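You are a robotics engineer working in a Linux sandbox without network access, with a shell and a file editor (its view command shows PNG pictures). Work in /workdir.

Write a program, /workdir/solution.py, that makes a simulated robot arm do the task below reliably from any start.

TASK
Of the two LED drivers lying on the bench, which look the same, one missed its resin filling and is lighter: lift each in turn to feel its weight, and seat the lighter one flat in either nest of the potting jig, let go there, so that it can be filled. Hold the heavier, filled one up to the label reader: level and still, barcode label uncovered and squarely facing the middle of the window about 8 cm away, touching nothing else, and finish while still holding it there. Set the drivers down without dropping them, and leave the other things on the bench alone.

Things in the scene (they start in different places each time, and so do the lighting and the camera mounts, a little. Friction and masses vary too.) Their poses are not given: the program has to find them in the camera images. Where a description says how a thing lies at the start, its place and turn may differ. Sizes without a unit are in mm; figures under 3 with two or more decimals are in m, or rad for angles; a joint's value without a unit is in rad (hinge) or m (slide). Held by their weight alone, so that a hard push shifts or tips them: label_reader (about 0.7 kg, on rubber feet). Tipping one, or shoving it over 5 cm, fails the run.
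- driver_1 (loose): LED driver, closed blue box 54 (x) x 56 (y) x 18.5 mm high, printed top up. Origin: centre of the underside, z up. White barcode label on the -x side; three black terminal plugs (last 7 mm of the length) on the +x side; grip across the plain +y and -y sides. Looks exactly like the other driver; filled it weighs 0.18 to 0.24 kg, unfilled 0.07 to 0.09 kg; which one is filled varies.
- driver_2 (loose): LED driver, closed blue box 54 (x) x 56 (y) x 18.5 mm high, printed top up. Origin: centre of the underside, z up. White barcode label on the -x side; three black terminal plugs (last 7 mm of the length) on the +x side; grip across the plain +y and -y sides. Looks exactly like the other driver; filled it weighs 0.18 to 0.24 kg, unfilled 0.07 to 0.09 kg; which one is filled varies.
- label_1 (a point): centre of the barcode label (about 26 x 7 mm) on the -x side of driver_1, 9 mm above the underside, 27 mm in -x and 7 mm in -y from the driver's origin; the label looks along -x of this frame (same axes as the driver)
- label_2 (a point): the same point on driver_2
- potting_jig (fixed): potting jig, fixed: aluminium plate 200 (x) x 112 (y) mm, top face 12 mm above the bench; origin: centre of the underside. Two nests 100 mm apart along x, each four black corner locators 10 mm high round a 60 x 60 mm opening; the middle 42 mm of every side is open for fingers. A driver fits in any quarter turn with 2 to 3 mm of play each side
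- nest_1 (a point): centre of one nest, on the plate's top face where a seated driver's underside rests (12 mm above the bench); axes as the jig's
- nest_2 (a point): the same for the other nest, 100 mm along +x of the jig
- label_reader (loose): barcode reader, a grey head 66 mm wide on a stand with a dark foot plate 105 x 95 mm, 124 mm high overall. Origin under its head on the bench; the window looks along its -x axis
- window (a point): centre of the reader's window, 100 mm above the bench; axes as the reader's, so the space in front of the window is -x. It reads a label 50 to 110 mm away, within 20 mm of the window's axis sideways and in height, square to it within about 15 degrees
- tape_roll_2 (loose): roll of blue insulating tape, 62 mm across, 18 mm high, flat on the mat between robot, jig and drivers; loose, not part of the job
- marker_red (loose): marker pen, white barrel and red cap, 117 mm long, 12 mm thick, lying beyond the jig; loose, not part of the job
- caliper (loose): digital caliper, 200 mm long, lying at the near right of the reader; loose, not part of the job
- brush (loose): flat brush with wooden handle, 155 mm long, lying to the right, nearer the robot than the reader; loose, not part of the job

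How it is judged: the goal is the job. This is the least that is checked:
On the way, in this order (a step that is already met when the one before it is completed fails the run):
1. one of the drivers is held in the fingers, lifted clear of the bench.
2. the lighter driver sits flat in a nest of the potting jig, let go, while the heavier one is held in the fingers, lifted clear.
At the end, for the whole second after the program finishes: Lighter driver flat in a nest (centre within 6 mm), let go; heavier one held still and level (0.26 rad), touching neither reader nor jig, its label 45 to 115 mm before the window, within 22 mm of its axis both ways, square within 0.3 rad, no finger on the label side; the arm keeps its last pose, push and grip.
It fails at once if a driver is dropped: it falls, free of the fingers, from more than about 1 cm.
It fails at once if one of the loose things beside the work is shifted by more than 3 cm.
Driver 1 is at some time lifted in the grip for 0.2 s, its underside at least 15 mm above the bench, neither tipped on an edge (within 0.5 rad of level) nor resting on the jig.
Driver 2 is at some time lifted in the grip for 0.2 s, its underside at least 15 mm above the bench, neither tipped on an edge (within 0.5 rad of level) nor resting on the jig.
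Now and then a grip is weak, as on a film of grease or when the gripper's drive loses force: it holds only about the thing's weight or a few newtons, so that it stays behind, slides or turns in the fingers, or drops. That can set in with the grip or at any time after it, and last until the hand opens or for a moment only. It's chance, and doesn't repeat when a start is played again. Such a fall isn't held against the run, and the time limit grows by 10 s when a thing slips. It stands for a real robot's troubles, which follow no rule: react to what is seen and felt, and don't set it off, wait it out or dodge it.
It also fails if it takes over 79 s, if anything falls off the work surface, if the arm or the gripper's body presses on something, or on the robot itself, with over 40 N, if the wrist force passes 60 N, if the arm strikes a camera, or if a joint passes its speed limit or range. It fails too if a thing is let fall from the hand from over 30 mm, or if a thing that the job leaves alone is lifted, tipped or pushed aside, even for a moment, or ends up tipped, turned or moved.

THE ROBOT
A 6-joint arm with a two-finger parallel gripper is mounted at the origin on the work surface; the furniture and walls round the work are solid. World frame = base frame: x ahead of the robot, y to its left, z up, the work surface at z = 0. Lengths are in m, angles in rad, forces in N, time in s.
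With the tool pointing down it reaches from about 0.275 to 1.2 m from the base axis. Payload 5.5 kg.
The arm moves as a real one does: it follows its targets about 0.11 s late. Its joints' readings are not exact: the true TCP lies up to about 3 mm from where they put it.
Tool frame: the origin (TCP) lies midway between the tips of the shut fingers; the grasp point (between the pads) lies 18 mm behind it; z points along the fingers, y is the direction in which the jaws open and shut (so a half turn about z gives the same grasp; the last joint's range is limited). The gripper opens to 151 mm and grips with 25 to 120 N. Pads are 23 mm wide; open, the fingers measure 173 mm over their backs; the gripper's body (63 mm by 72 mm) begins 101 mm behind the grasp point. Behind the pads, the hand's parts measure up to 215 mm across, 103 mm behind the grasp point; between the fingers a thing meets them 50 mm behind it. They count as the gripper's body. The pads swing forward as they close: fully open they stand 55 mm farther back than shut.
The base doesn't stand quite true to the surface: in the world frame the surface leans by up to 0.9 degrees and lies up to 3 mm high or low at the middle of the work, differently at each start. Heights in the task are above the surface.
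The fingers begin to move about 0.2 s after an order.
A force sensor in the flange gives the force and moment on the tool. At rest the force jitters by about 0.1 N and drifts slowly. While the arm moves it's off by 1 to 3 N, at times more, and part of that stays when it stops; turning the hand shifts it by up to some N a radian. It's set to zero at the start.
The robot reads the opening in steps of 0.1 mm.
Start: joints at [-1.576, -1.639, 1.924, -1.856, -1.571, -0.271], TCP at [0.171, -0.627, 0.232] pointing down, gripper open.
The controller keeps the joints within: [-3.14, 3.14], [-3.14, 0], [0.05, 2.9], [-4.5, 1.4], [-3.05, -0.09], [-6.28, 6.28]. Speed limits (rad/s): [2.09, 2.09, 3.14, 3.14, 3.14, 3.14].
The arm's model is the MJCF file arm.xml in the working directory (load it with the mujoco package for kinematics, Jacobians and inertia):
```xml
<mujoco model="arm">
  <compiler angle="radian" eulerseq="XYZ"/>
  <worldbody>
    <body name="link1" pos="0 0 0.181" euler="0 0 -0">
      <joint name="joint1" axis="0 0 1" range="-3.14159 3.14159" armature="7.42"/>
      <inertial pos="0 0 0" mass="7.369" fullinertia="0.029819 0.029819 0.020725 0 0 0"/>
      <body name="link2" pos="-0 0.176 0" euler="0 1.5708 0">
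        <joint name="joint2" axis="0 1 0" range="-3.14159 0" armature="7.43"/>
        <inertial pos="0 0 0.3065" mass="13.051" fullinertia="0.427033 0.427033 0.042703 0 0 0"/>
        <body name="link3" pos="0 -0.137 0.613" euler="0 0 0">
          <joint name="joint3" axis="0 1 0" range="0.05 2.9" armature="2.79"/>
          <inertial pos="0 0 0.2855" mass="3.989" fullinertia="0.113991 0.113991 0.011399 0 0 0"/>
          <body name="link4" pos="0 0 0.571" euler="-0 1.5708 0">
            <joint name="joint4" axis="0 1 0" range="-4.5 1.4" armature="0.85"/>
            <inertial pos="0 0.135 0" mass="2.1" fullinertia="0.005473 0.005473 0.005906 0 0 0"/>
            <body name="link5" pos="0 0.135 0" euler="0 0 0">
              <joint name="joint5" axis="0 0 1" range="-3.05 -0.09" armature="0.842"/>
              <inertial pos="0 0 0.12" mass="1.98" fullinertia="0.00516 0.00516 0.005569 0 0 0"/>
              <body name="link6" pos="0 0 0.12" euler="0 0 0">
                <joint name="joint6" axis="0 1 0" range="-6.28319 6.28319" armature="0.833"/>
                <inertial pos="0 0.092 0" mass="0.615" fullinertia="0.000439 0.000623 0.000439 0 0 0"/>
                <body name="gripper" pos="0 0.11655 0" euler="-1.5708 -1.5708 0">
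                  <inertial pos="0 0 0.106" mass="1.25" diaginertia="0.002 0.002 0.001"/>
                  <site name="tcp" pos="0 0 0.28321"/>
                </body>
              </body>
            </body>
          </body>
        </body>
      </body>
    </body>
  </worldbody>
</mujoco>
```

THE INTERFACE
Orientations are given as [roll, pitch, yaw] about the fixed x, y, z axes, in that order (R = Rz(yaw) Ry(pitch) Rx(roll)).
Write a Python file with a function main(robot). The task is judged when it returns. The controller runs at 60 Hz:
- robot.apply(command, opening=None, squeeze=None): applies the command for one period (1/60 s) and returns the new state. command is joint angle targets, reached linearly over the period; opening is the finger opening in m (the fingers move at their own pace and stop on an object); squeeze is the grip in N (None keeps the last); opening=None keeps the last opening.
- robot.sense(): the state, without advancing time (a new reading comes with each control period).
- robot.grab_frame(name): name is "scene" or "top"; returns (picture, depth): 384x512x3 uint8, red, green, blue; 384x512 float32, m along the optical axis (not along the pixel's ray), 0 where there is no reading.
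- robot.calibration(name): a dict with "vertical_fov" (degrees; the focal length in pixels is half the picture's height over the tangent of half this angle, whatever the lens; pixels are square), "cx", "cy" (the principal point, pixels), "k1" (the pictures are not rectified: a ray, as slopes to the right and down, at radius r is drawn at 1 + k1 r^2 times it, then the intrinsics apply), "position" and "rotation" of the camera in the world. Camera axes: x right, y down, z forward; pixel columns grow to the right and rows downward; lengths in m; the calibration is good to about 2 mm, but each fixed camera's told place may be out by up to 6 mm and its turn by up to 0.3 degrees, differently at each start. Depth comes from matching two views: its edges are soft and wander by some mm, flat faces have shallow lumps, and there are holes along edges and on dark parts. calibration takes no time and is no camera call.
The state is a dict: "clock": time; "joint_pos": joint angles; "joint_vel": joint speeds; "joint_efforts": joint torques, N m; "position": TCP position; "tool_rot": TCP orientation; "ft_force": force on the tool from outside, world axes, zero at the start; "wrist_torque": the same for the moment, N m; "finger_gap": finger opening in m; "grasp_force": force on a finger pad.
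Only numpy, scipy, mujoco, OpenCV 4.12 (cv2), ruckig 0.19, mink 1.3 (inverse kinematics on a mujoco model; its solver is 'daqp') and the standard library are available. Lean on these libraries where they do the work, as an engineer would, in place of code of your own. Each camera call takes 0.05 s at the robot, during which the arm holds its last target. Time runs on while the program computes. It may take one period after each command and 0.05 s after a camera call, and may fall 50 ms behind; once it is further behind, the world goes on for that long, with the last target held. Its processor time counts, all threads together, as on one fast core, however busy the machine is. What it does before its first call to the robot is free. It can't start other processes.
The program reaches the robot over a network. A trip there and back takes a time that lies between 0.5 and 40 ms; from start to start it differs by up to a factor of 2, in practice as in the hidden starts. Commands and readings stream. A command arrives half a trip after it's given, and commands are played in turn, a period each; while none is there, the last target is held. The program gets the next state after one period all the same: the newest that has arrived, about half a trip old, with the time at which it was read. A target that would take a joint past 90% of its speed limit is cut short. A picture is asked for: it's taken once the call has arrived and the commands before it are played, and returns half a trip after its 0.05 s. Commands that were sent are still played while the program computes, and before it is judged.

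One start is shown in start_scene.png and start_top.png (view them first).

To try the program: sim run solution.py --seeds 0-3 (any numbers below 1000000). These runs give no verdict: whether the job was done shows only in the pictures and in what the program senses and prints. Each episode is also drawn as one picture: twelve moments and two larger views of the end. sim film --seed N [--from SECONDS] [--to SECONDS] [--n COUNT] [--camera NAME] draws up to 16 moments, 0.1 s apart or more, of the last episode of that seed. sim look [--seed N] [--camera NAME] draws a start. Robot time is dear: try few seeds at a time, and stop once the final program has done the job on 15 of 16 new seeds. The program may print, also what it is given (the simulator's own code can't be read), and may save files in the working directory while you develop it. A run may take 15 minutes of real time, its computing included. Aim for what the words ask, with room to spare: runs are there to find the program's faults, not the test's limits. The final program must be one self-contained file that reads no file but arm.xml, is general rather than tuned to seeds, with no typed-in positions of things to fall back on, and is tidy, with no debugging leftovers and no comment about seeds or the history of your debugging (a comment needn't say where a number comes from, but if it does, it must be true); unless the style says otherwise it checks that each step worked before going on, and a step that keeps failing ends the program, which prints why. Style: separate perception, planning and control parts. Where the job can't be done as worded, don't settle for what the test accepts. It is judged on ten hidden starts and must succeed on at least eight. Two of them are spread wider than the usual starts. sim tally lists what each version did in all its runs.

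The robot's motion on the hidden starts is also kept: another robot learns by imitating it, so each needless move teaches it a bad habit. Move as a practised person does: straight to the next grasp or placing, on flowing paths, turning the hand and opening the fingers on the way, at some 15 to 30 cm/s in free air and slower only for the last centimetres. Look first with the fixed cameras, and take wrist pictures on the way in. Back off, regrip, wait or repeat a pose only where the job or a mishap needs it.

View /workdir/start_scene.png

View /workdir/start_top.png

```bash
cd /workdir; ls -la; sim --help; sim run --help; sim film --help; sim look --help; nproc; python -c "import matplotlib; print(matplotlib.__version__)"
```

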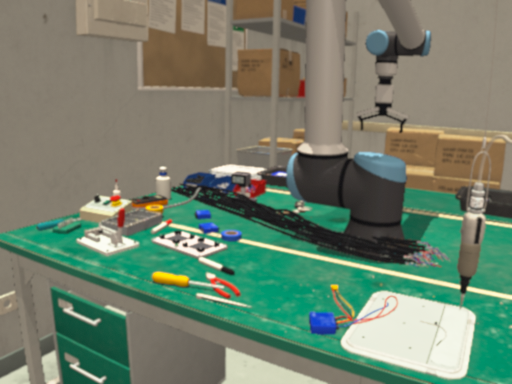

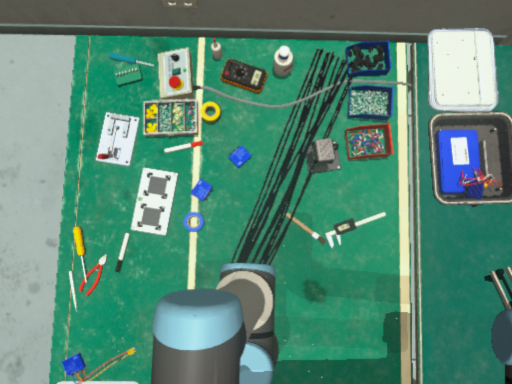

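```text
total 544
drwxr-xr-x  3 agent agent   4096 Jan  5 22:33 .
drwxr-xr-x 23 root  root    4096 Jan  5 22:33 ..
-rw-r--r--  1 agent agent   1917 Jan  1  1970 arm.xml
drwxr-xr-x  2 agent agent   4096 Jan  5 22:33 pics
-rw-r--r--  1 agent agent 247661 Jan  1  1970 start_scene.png
-rw-r--r--  1 agent agent 287509 Jan  1  1970 start_top.png
usage: sim [-h] {run,look,film,tally} ...

positional arguments:
  {run,look,film,tally}

options:
  -h, --help            show this help message and exit
usage: sim run [-h] [--seeds SEEDS] [--film] program

positional arguments:
  program

options:
  -h, --help     show this help message and exit
  --seeds SEEDS
  --film
usage: sim film [-h] [--seed SEED] [--from START] [--to STOP] [--n N]
                [--camera CAMERA]

options:
  -h, --help       show this help message and exit
  --seed SEED
  --from START
  --to STOP
  --n N
  --camera CAMERA
usage: sim look [-h] [--seed SEED] [--camera CAMERA]

options:
  -h, --help       show this help message and exit
  --seed SEED
  --camera CAMERA
4
Traceback (most recent call last):
  File "<string>", line 1, in <module>
    import matplotlib; print(matplotlib.__version__)
    ^^^^^^^^^^^^^^^^^
ModuleNotFoundError: No module named 'matplotlib'
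```

```bash
cd /workdir; mkdir -p data; cat > cap.py <<'E'
import numpy as np, pickle, time, os
def main(robot):
    d={'state':robot.sense()}
    for n in ('top','scene'):
        d[n+'_cal']=robot.calibration(n)
        d[n]=[robot.grab_frame(n) for _ in range(4)]
    k=len(os.listdir('data'))
    name='data/c_%d.pkl'%int(abs(d['top_cal']['position'][0])*1e7)
    pickle.dump(d,open(name,'wb'))
    print(name, d['top_cal'],d['scene_cal'],robot.sense())
E
sim run cap.py --seeds 0-2; ls data pics; sim look --seed 1 --camera top
```

```text
seed 0: ran (1.92 s)
  peaks (forces smoothed over 0.04 s; joint_speed as a share of its limit): {'wrist_N': 0.06, 'joint_speed': 0.0}
  printed:
    data/c_3235688.pkl {'vertical_fov': 46.683515584000496, 'cx': 263.02907568225686, 'cy': 195.7702501981249, 'k1': -0.01574033201343224, 'position': array([ 0.32356883, -0.02565678,  1.40573682]), 'rotation': array([-3.0291277 ,  0.00645808, -1.56814019])} {'vertical_fov': 46.44868165494344, 'cx': 248.27746633420904, 'cy': 197.40635308170766, 'k1': -0.12375629544447504, 'position': array([-0.32736454,  1.22964362,  0.43758743]), 'rotation': array([-1.80571573,  0.02891497, -2.60956616])} {'clock': 0.6083, 'joint_pos': array([-1.5760007 , -1.63869757,  1.92419927, -1.8563    , -1.57079848,
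           -0.27099947]), 'joint_vel': array([ 6.58004273e-04,  7.90942533e-04, -5.33309723e-04, -4.07461934e-05,
           -3.38396179e-04,  5.05269713e-04]), 'joint_efforts': array([-2.77683569e-01, -3.98845397e+01, -4.72683326e+01, -4.46726054e+00,
            7.51180784e-03,  4.45973521e-02]), 'position': array([ 0.17073732, -0.62719257,  0.23200984]), 'tool_rot': array([ 3.14159005e+00, -1.32967477e-06, -1.30500124e+00]), 'ft_force': array([ 0.13892083, -0.00163859,  0.21337131]), 'wrist_torque': array([-0.00298134, -0.0116083 , -0.00046884]), 'grasp_force': 0.0, 'finger_gap': 0.150792}
seed 1: ran (1.91 s)
  peaks (forces smoothed over 0.04 s; joint_speed as a share of its limit): {'wrist_N': 0.03, 'joint_speed': 0.0}
  printed:
    data/c_3403580.pkl {'vertical_fov': 46.683515584000496, 'cx': 263.02907568225686, 'cy': 195.7702501981249, 'k1': -0.01574033201343224, 'position': array([ 0.34035809, -0.02346211,  1.39991905]), 'rotation': array([-3.06562027, -0.00592075, -1.58997669])} {'vertical_fov': 46.44868165494344, 'cx': 248.27746633420904, 'cy': 197.40635308170766, 'k1': -0.12375629544447504, 'position': array([-0.30595377,  1.25199022,  0.43520603]), 'rotation': array([-1.80823855, -0.00648152, -2.58248006])} {'clock': 0.6, 'joint_pos': array([-1.57599758, -1.63869909,  1.92419764, -1.85630172, -1.57080014,
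           -0.27099995]), 'joint_vel': array([ 0.00021996, -0.0001822 ,  0.0011678 , -0.00063201,  0.00095597,
           -0.00016668]), 'joint_efforts': array([ 4.88732863e-01, -4.05919469e+01, -4.71081282e+01, -4.49003011e+00,
            2.44823588e-02,  1.67347703e-02]), 'position': array([ 0.17073861, -0.62719355,  0.23201208]), 'tool_rot': array([ 3.14158715e+00, -5.57192356e-06, -1.30499763e+00]), 'ft_force': array([-0.01687608, -0.09315571,  0.10884392]), 'wrist_torque': array([0.00156441, 0.00087308, 0.00455323]), 'grasp_force': 0.0, 'finger_gap': 0.150792}
seed 2: ran (1.92 s)
  peaks (forces smoothed over 0.04 s; joint_speed as a share of its limit): {'wrist_N': 0.03, 'joint_speed': 0.0}
  printed:
    data/c_3054861.pkl {'vertical_fov': 46.683515584000496, 'cx': 263.02907568225686, 'cy': 195.7702501981249, 'k1': -0.01574033201343224, 'position': array([ 0.30548612, -0.04698504,  1.42622915]), 'rotation': array([-3.03002142,  0.01649304, -1.60007733])} {'vertical_fov': 46.44868165494344, 'cx': 248.27746633420904, 'cy': 197.40635308170766, 'k1': -0.12375629544447504, 'position': array([-0.33329721,  1.22839628,  0.44319825]), 'rotation': array([-1.81354026,  0.00477502, -2.59008426])} {'clock': 0.6167, 'joint_pos': array([-1.57599735, -1.63870036,  1.92420032, -1.85629911, -1.57079877,
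           -0.27099958]), 'joint_vel': array([ 1.60579772e-04, -5.22285629e-04,  1.08039060e-03, -1.27262076e-03,
            1.10883572e-04, -9.75258234e-05]), 'joint_efforts': array([-4.87359189e-01, -3.97066591e+01, -4.73159867e+01, -4.60833782e+00,
           -2.16525913e-02, -2.90841395e-02]), 'position': array([ 0.17073931, -0.62719091,  0.23201078]), 'tool_rot': array([ 3.14158954e+00, -2.07169830e-06, -1.30499777e+00]), 'ft_force': array([-0.07288654, -0.00614114, -0.03838346]), 'wrist_torque': array([-0.01428735, -0.00411622, -0.00135768]), 'grasp_force': 0.0, 'finger_gap': 0.150792}
3 run
data:
c_3054861.pkl
c_3235688.pkl
c_3403580.pkl

pics:
picture: /workdir/pics/look_1.png
```

```bash
cd /workdir; cat > v.py <<'E'
import pickle,cv2,numpy as np,glob
d=pickle.load(open('data/c_3235688.pkl','rb'))
im,dp=d['top'][0]
cv2.imwrite('pics/a.png',cv2.resize(im[60:290,90:400,::-1],None,fx=4,fy=4,interpolation=cv2.INTER_CUBIC))
im,dp=d['scene'][0]
cv2.imwrite('pics/b.png',cv2.resize(im[150:280,120:320,::-1],None,fx=6,fy=6,interpolation=cv2.INTER_CUBIC))
for n in ('top','scene'):
  a=np.array([f[0] for f in d[n]],float); b=np.array([f[1] for f in d[n]])
  ok=(b>0).all(0)
  print(a.std(0).mean(), np.median(b.std(0)[ok]), ok.mean(), (b>0).any(0).mean())
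E
python v.py
```

View /workdir/pics/a.png

View /workdir/pics/b.png

View /workdir/pics/look_1.png

```text
0.7204550037554985 0.0026673258 0.9494679768880209 0.9881693522135416
0.38836370589057845 0.003201791 0.8995920817057291 0.9683787027994791
```

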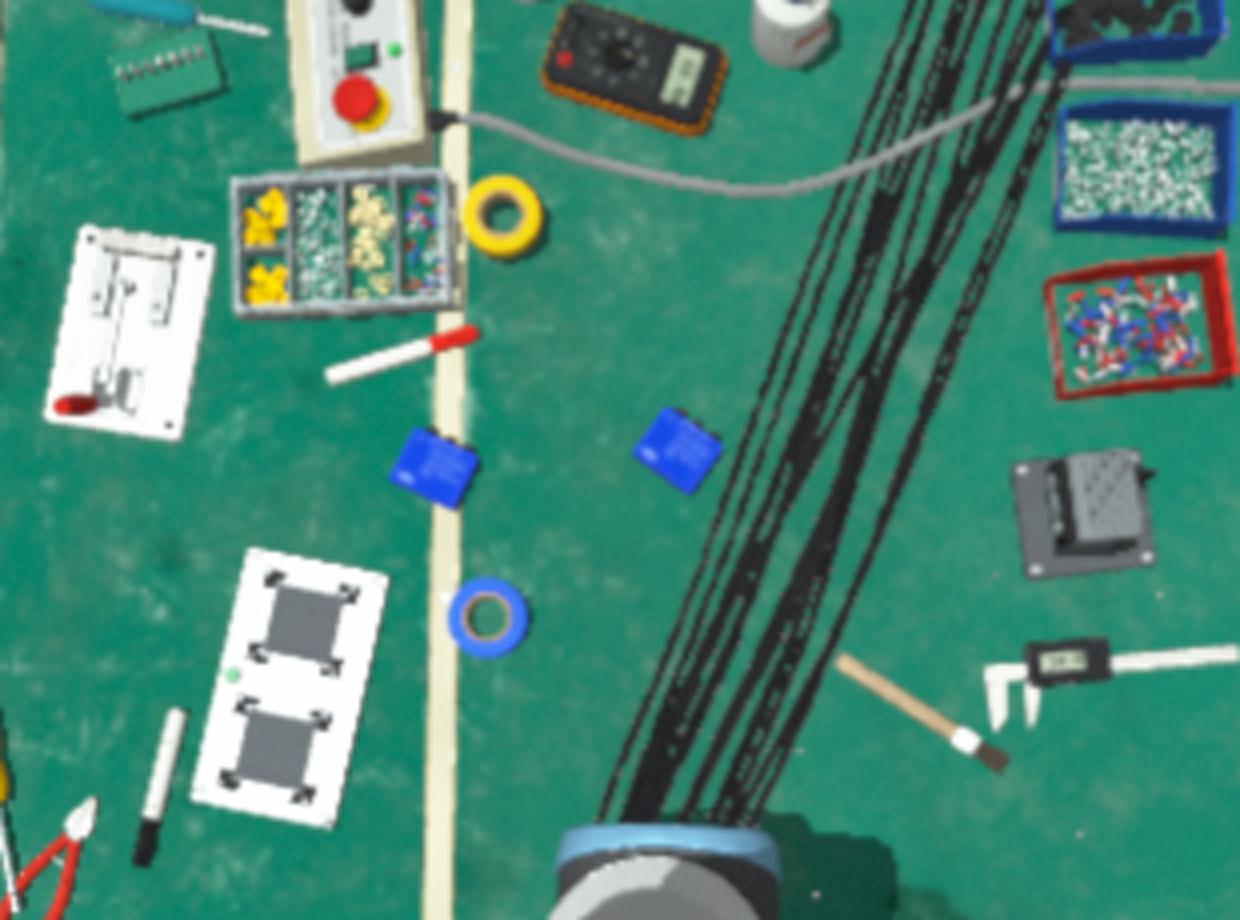

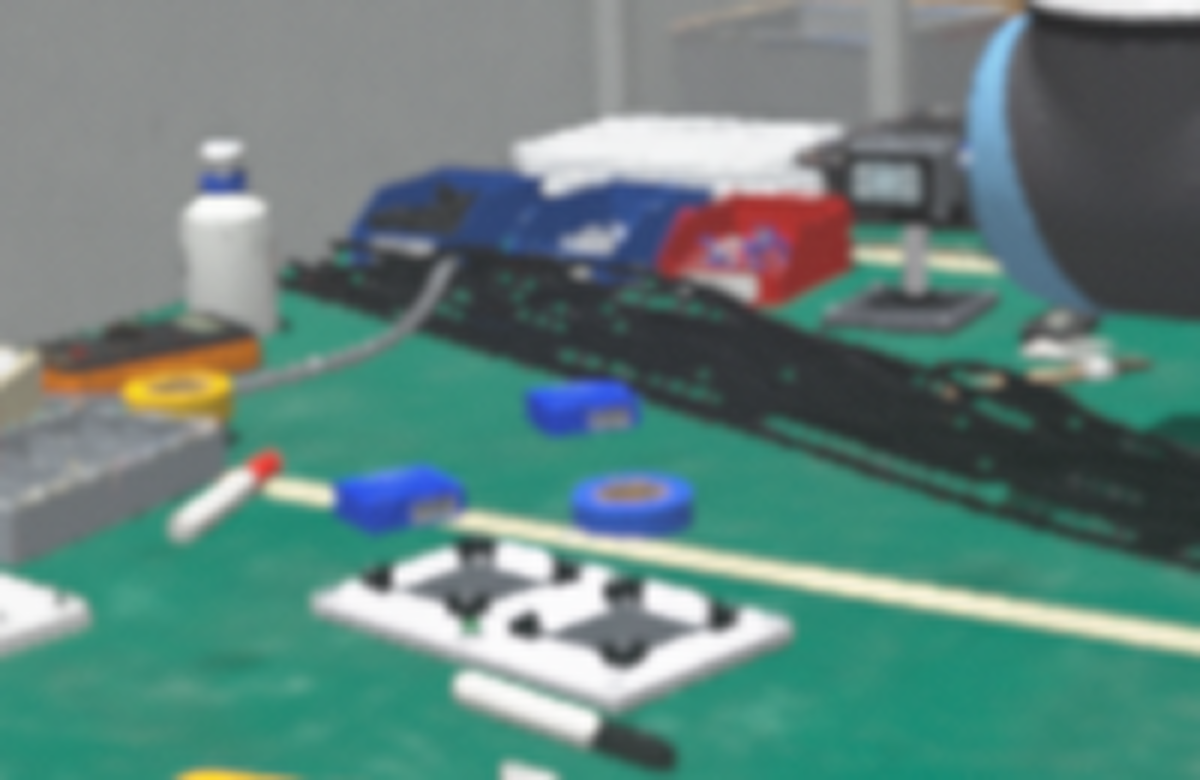

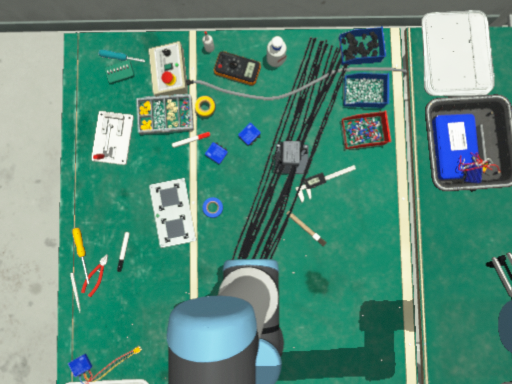

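```bash
cd /workdir; for s in $(seq 2 25); do sim look --seed $s --camera top >/dev/null; done; python - <<'E'
import cv2,numpy as np
for k in range(2):
    t=[cv2.resize(cv2.imread(f'pics/look_{s}.png')[80:280,110:400],None,fx=1.7,fy=1.7,interpolation=cv2.INTER_CUBIC) for s in range(2+12*k,14+12*k)]
    cv2.imwrite(f'pics/m{k}.png',np.vstack([np.hstack(t[i*3:i*3+3]) for i in range(4)]))
E
```

View /workdir/pics/m0.png

View /workdir/pics/m1.png

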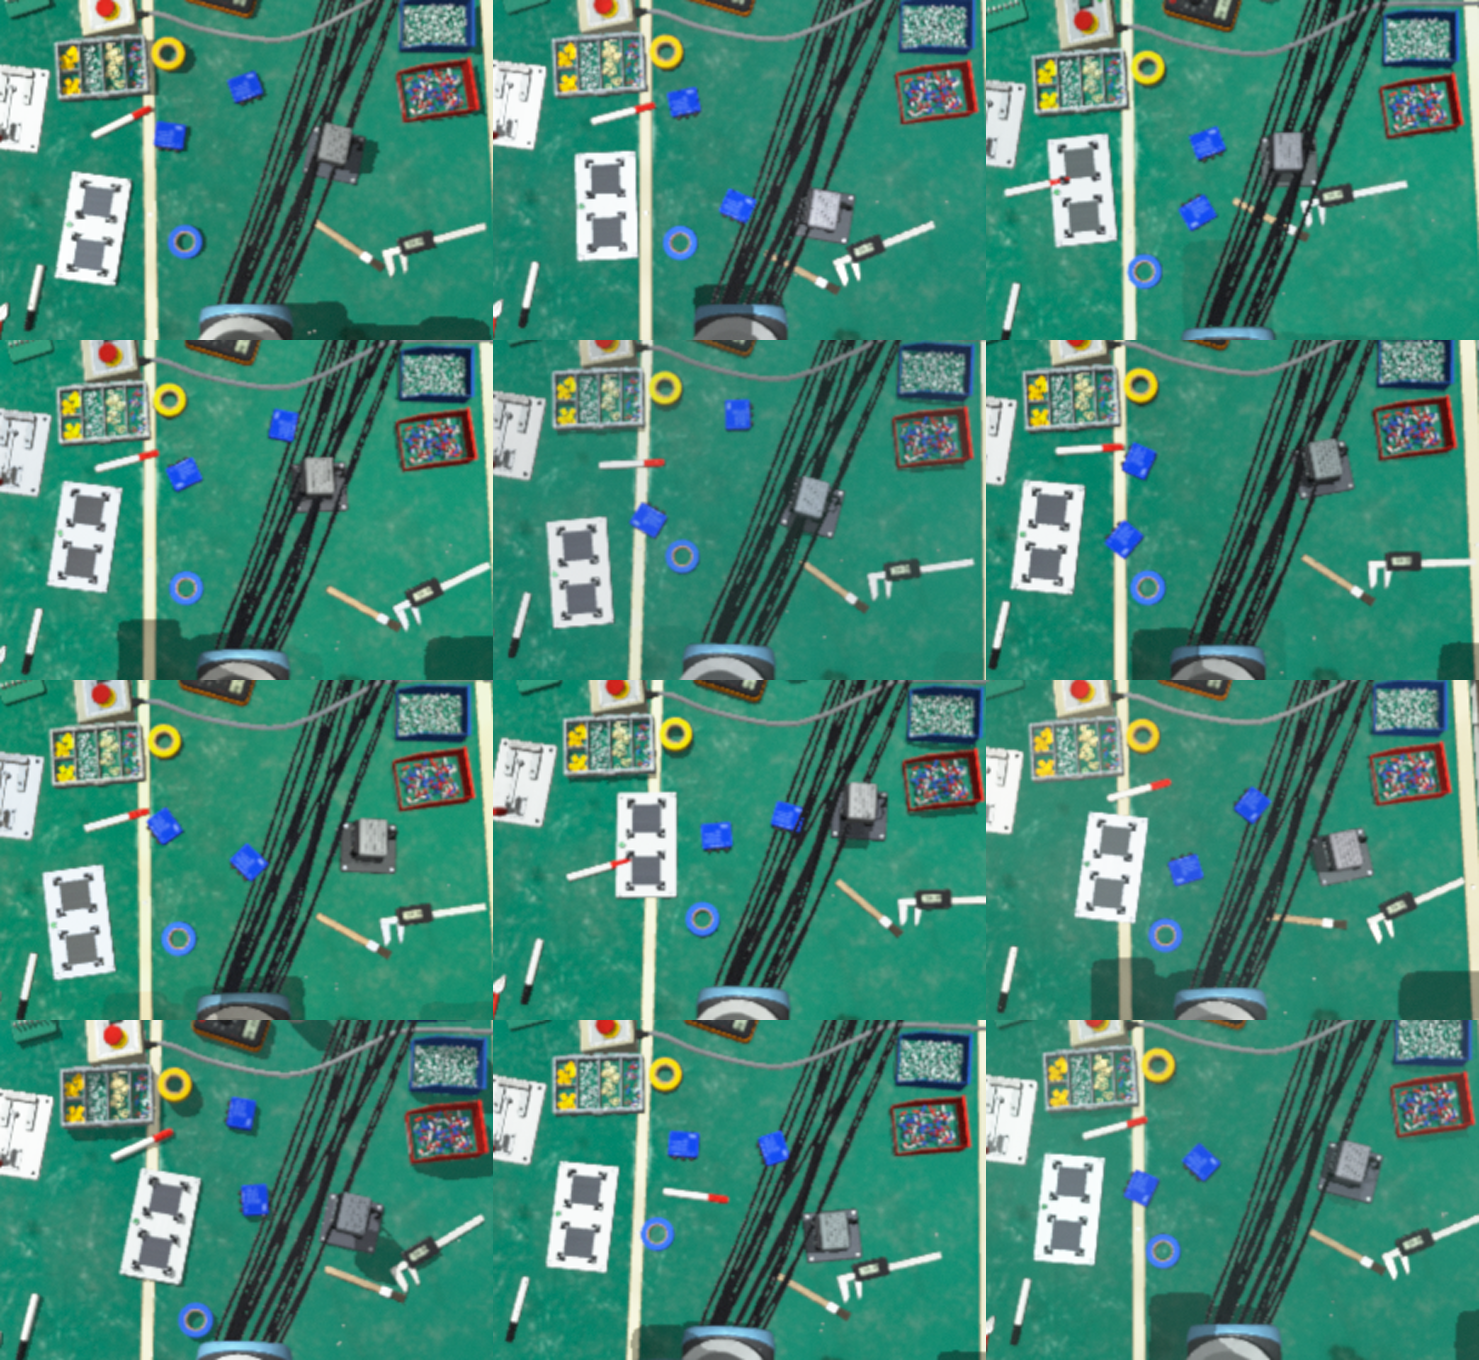

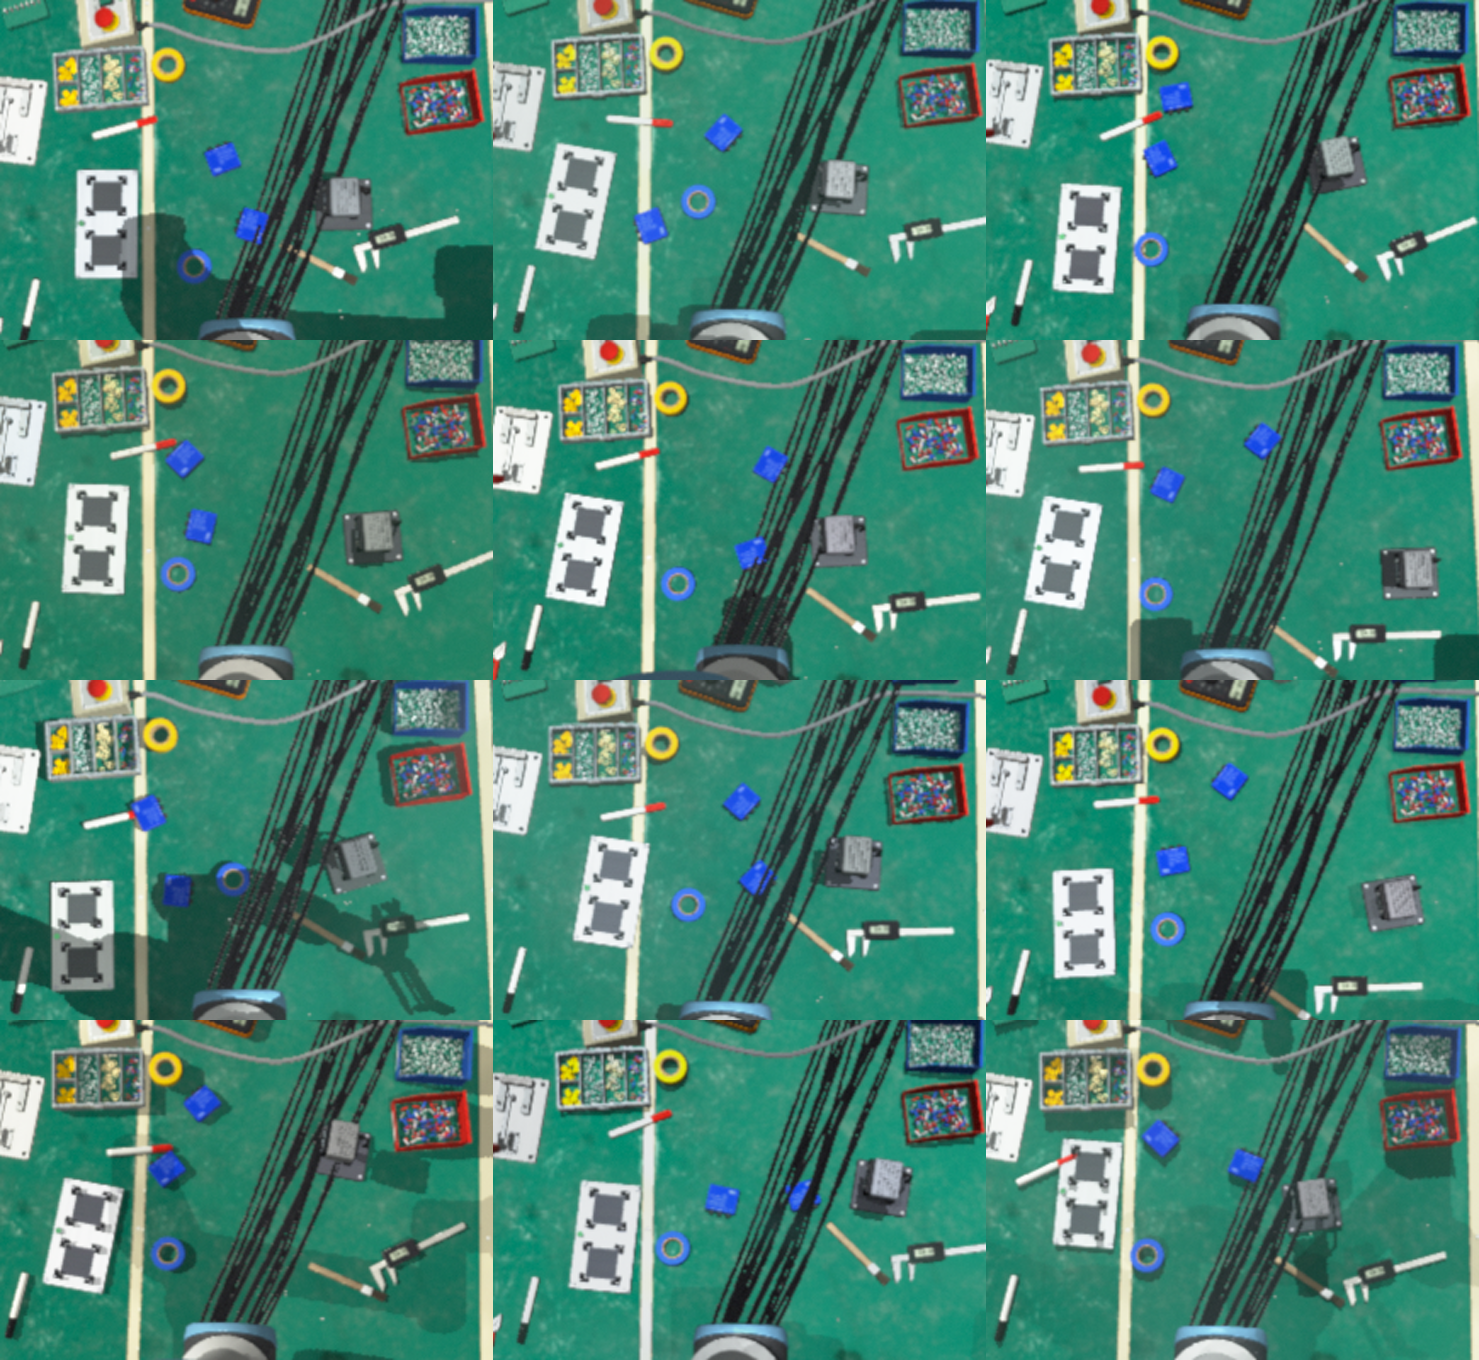

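```bash
cd /workdir; mv data/c_3235688.pkl data/s0.pkl; mv data/c_3403580.pkl data/s1.pkl; mv data/c_3054861.pkl data/s2.pkl
for s in 4 6 7 9 11 14 16 17 18 20 21 23 24 25; do sim run cap.py --seeds $s >/dev/null; mv data/c_*.pkl data/s$s.pkl; done
cat > geo.py <<'E'
import numpy as np, cv2, pickle, glob
from scipy.spatial.transform import Rotation as Rot
SEEDS=sorted(int(f[6:-4]) for f in glob.glob('data/s*.pkl'))
def load(s): return pickle.load(open(f'data/s{s}.pkl','rb'))
class Cam:
    def __init__(s,c):
        s.f=192/np.tan(np.radians(c['vertical_fov'])/2); s.c=np.array([c['cx'],c['cy']]); s.k=c['k1']
        s.p=np.array(c['position']); s.R=Rot.from_euler('xyz',c['rotation']).as_matrix()
    def project(s,P):
        q=(P-s.p)@s.R; u=q[...,:2]/q[...,2:]
        return s.c+s.f*u*(1+s.k*(u**2).sum(-1,keepdims=True))
    def rays(s,px):
        d=(px-s.c)/s.f; u=d
        for _ in range(6): u=d/(1+s.k*(u**2).sum(-1,keepdims=True))
        return np.concatenate([u,np.ones_like(u[...,:1])],-1)@s.R.T
    def cloud(s,dp):
        g=np.stack(np.meshgrid(np.arange(512.),np.arange(384.)),-1)
        return s.p+s.rays(g)*dp[...,None]
def avg(fr):
    a=np.mean([f[0] for f in fr],0).astype('f4'); b=np.array([f[1] for f in fr]); n=(b>0).sum(0)
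    return a,b.sum(0)/np.maximum(n,1)
def ortho(cam,im,c,yaw,half,res):
    t=np.arange(-half,half,res)+res/2
    X,Y=np.meshgrid(t,-t)
    P=np.stack([c[0]+X*np.cos(yaw)-Y*np.sin(yaw),c[1]+X*np.sin(yaw)+Y*np.cos(yaw),0*X+c[2]],-1)
    uv=cam.project(P).astype('f4')
    return cv2.remap(im.astype('f4'),uv[...,0],uv[...,1],cv2.INTER_CUBIC)
def plane(P,im):
    m=(P[...,0]>.25)&(P[...,0]<.8)&(P[...,1]>-.25)&(P[...,1]<.6)&(abs(P[...,2])<.04)&(im[...,1]>im[...,0]*1.5)&(im[...,1]>im[...,2])
    Q=P[m]; A=np.c_[Q[:,0]-.5,Q[:,1]-.2,np.ones(len(Q))]; k=np.ones(len(Q),bool)
    for _ in range(4):
        w=np.linalg.lstsq(A[k],Q[k,2],rcond=None)[0]; r=Q[:,2]-A@w; k=abs(r)<2.5*r[k].std()
    return w,r[k].std()
E
cat > v.py <<'E'
from geo import *
for s in SEEDS:
    d=load(s); o=[]
    for n in ('top','scene'):
        cam=Cam(d[n+'_cal']); im,dp=avg(d[n]); P=cam.cloud(dp); w,sd=plane(P,im)
        o+=[*np.degrees(w[:2]),w[2]*1e3,sd*1e3]
        if s in(20,24) and n=='top':
            H=P[...,2]-(w[0]*(P[...,0]-.5)+w[1]*(P[...,1]-.2)+w[2]); H[dp==0]=-.01
            a=ortho(cam,im,(.55,.15,w[2]),-np.pi/2,.45,.0012)[100:650]; h=ortho(cam,H,(.55,.15,w[2]),-np.pi/2,.45,.0012)[100:650]
            cv2.imwrite(f'pics/o{s}.png',np.hstack([a[...,::-1].clip(0,255).astype('u1'),cv2.applyColorMap(((h+.01)/.05*255).clip(0,255).astype('u1'),cv2.COLORMAP_TURBO)]))
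    print(s,np.round(o,2))
cv2.imwrite('pics/a.png',np.vstack([cv2.imread('pics/o20.png'),cv2.imread('pics/o24.png')]))
E
python v.py
```

View /workdir/pics/a.png

```text
0 [-0.07  0.45  8.14  1.81 -0.39  0.64  2.28  1.48]
1 [-0.78  0.08  0.17  1.87 -0.68  0.18 -4.59  1.44]
2 [ 0.27  0.62  9.55  1.9   0.18  0.88 -4.02  1.39]
4 [-0.68 -0.21  1.62  1.86 -0.58 -0.07  4.69  1.28]
6 [-0.48 -0.06  4.92  2.   -0.61  0.17  7.78  1.33]
7 [0.69 0.69 6.78 1.88 0.32 0.76 2.09 1.38]
9 [-0.51 -0.42 -4.64  1.94 -0.44 -0.13 -3.11  1.4 ]
11 [ 0.15 -0.38 -1.04  1.92  0.19 -0.29 -2.94  1.34]
14 [ 0.4  -0.42  1.98  1.83  0.61 -0.11  0.66  1.24]
16 [-0.09 -0.65  1.79  2.   -0.14 -0.15 -4.25  1.47]
17 [0.14 0.7  6.   1.85 0.22 0.67 6.55 1.29]
18 [0.72 0.28 3.66 1.92 0.81 0.27 1.1  1.32]
20 [ 0.41 -0.84  4.64  1.86  0.71 -0.64  6.46  1.24]
21 [-0.58 -0.23  5.7   1.94 -0.68 -0.26  5.03  1.29]
23 [ 0.32 -0.51  2.    1.93  0.52 -0.3   0.85  1.29]
24 [0.44 0.76 6.75 1.96 0.51 0.55 6.   1.45]
25 [-0.82 -0.44 -6.3   1.89 -0.66 -0.22 -2.6   1.38]
```

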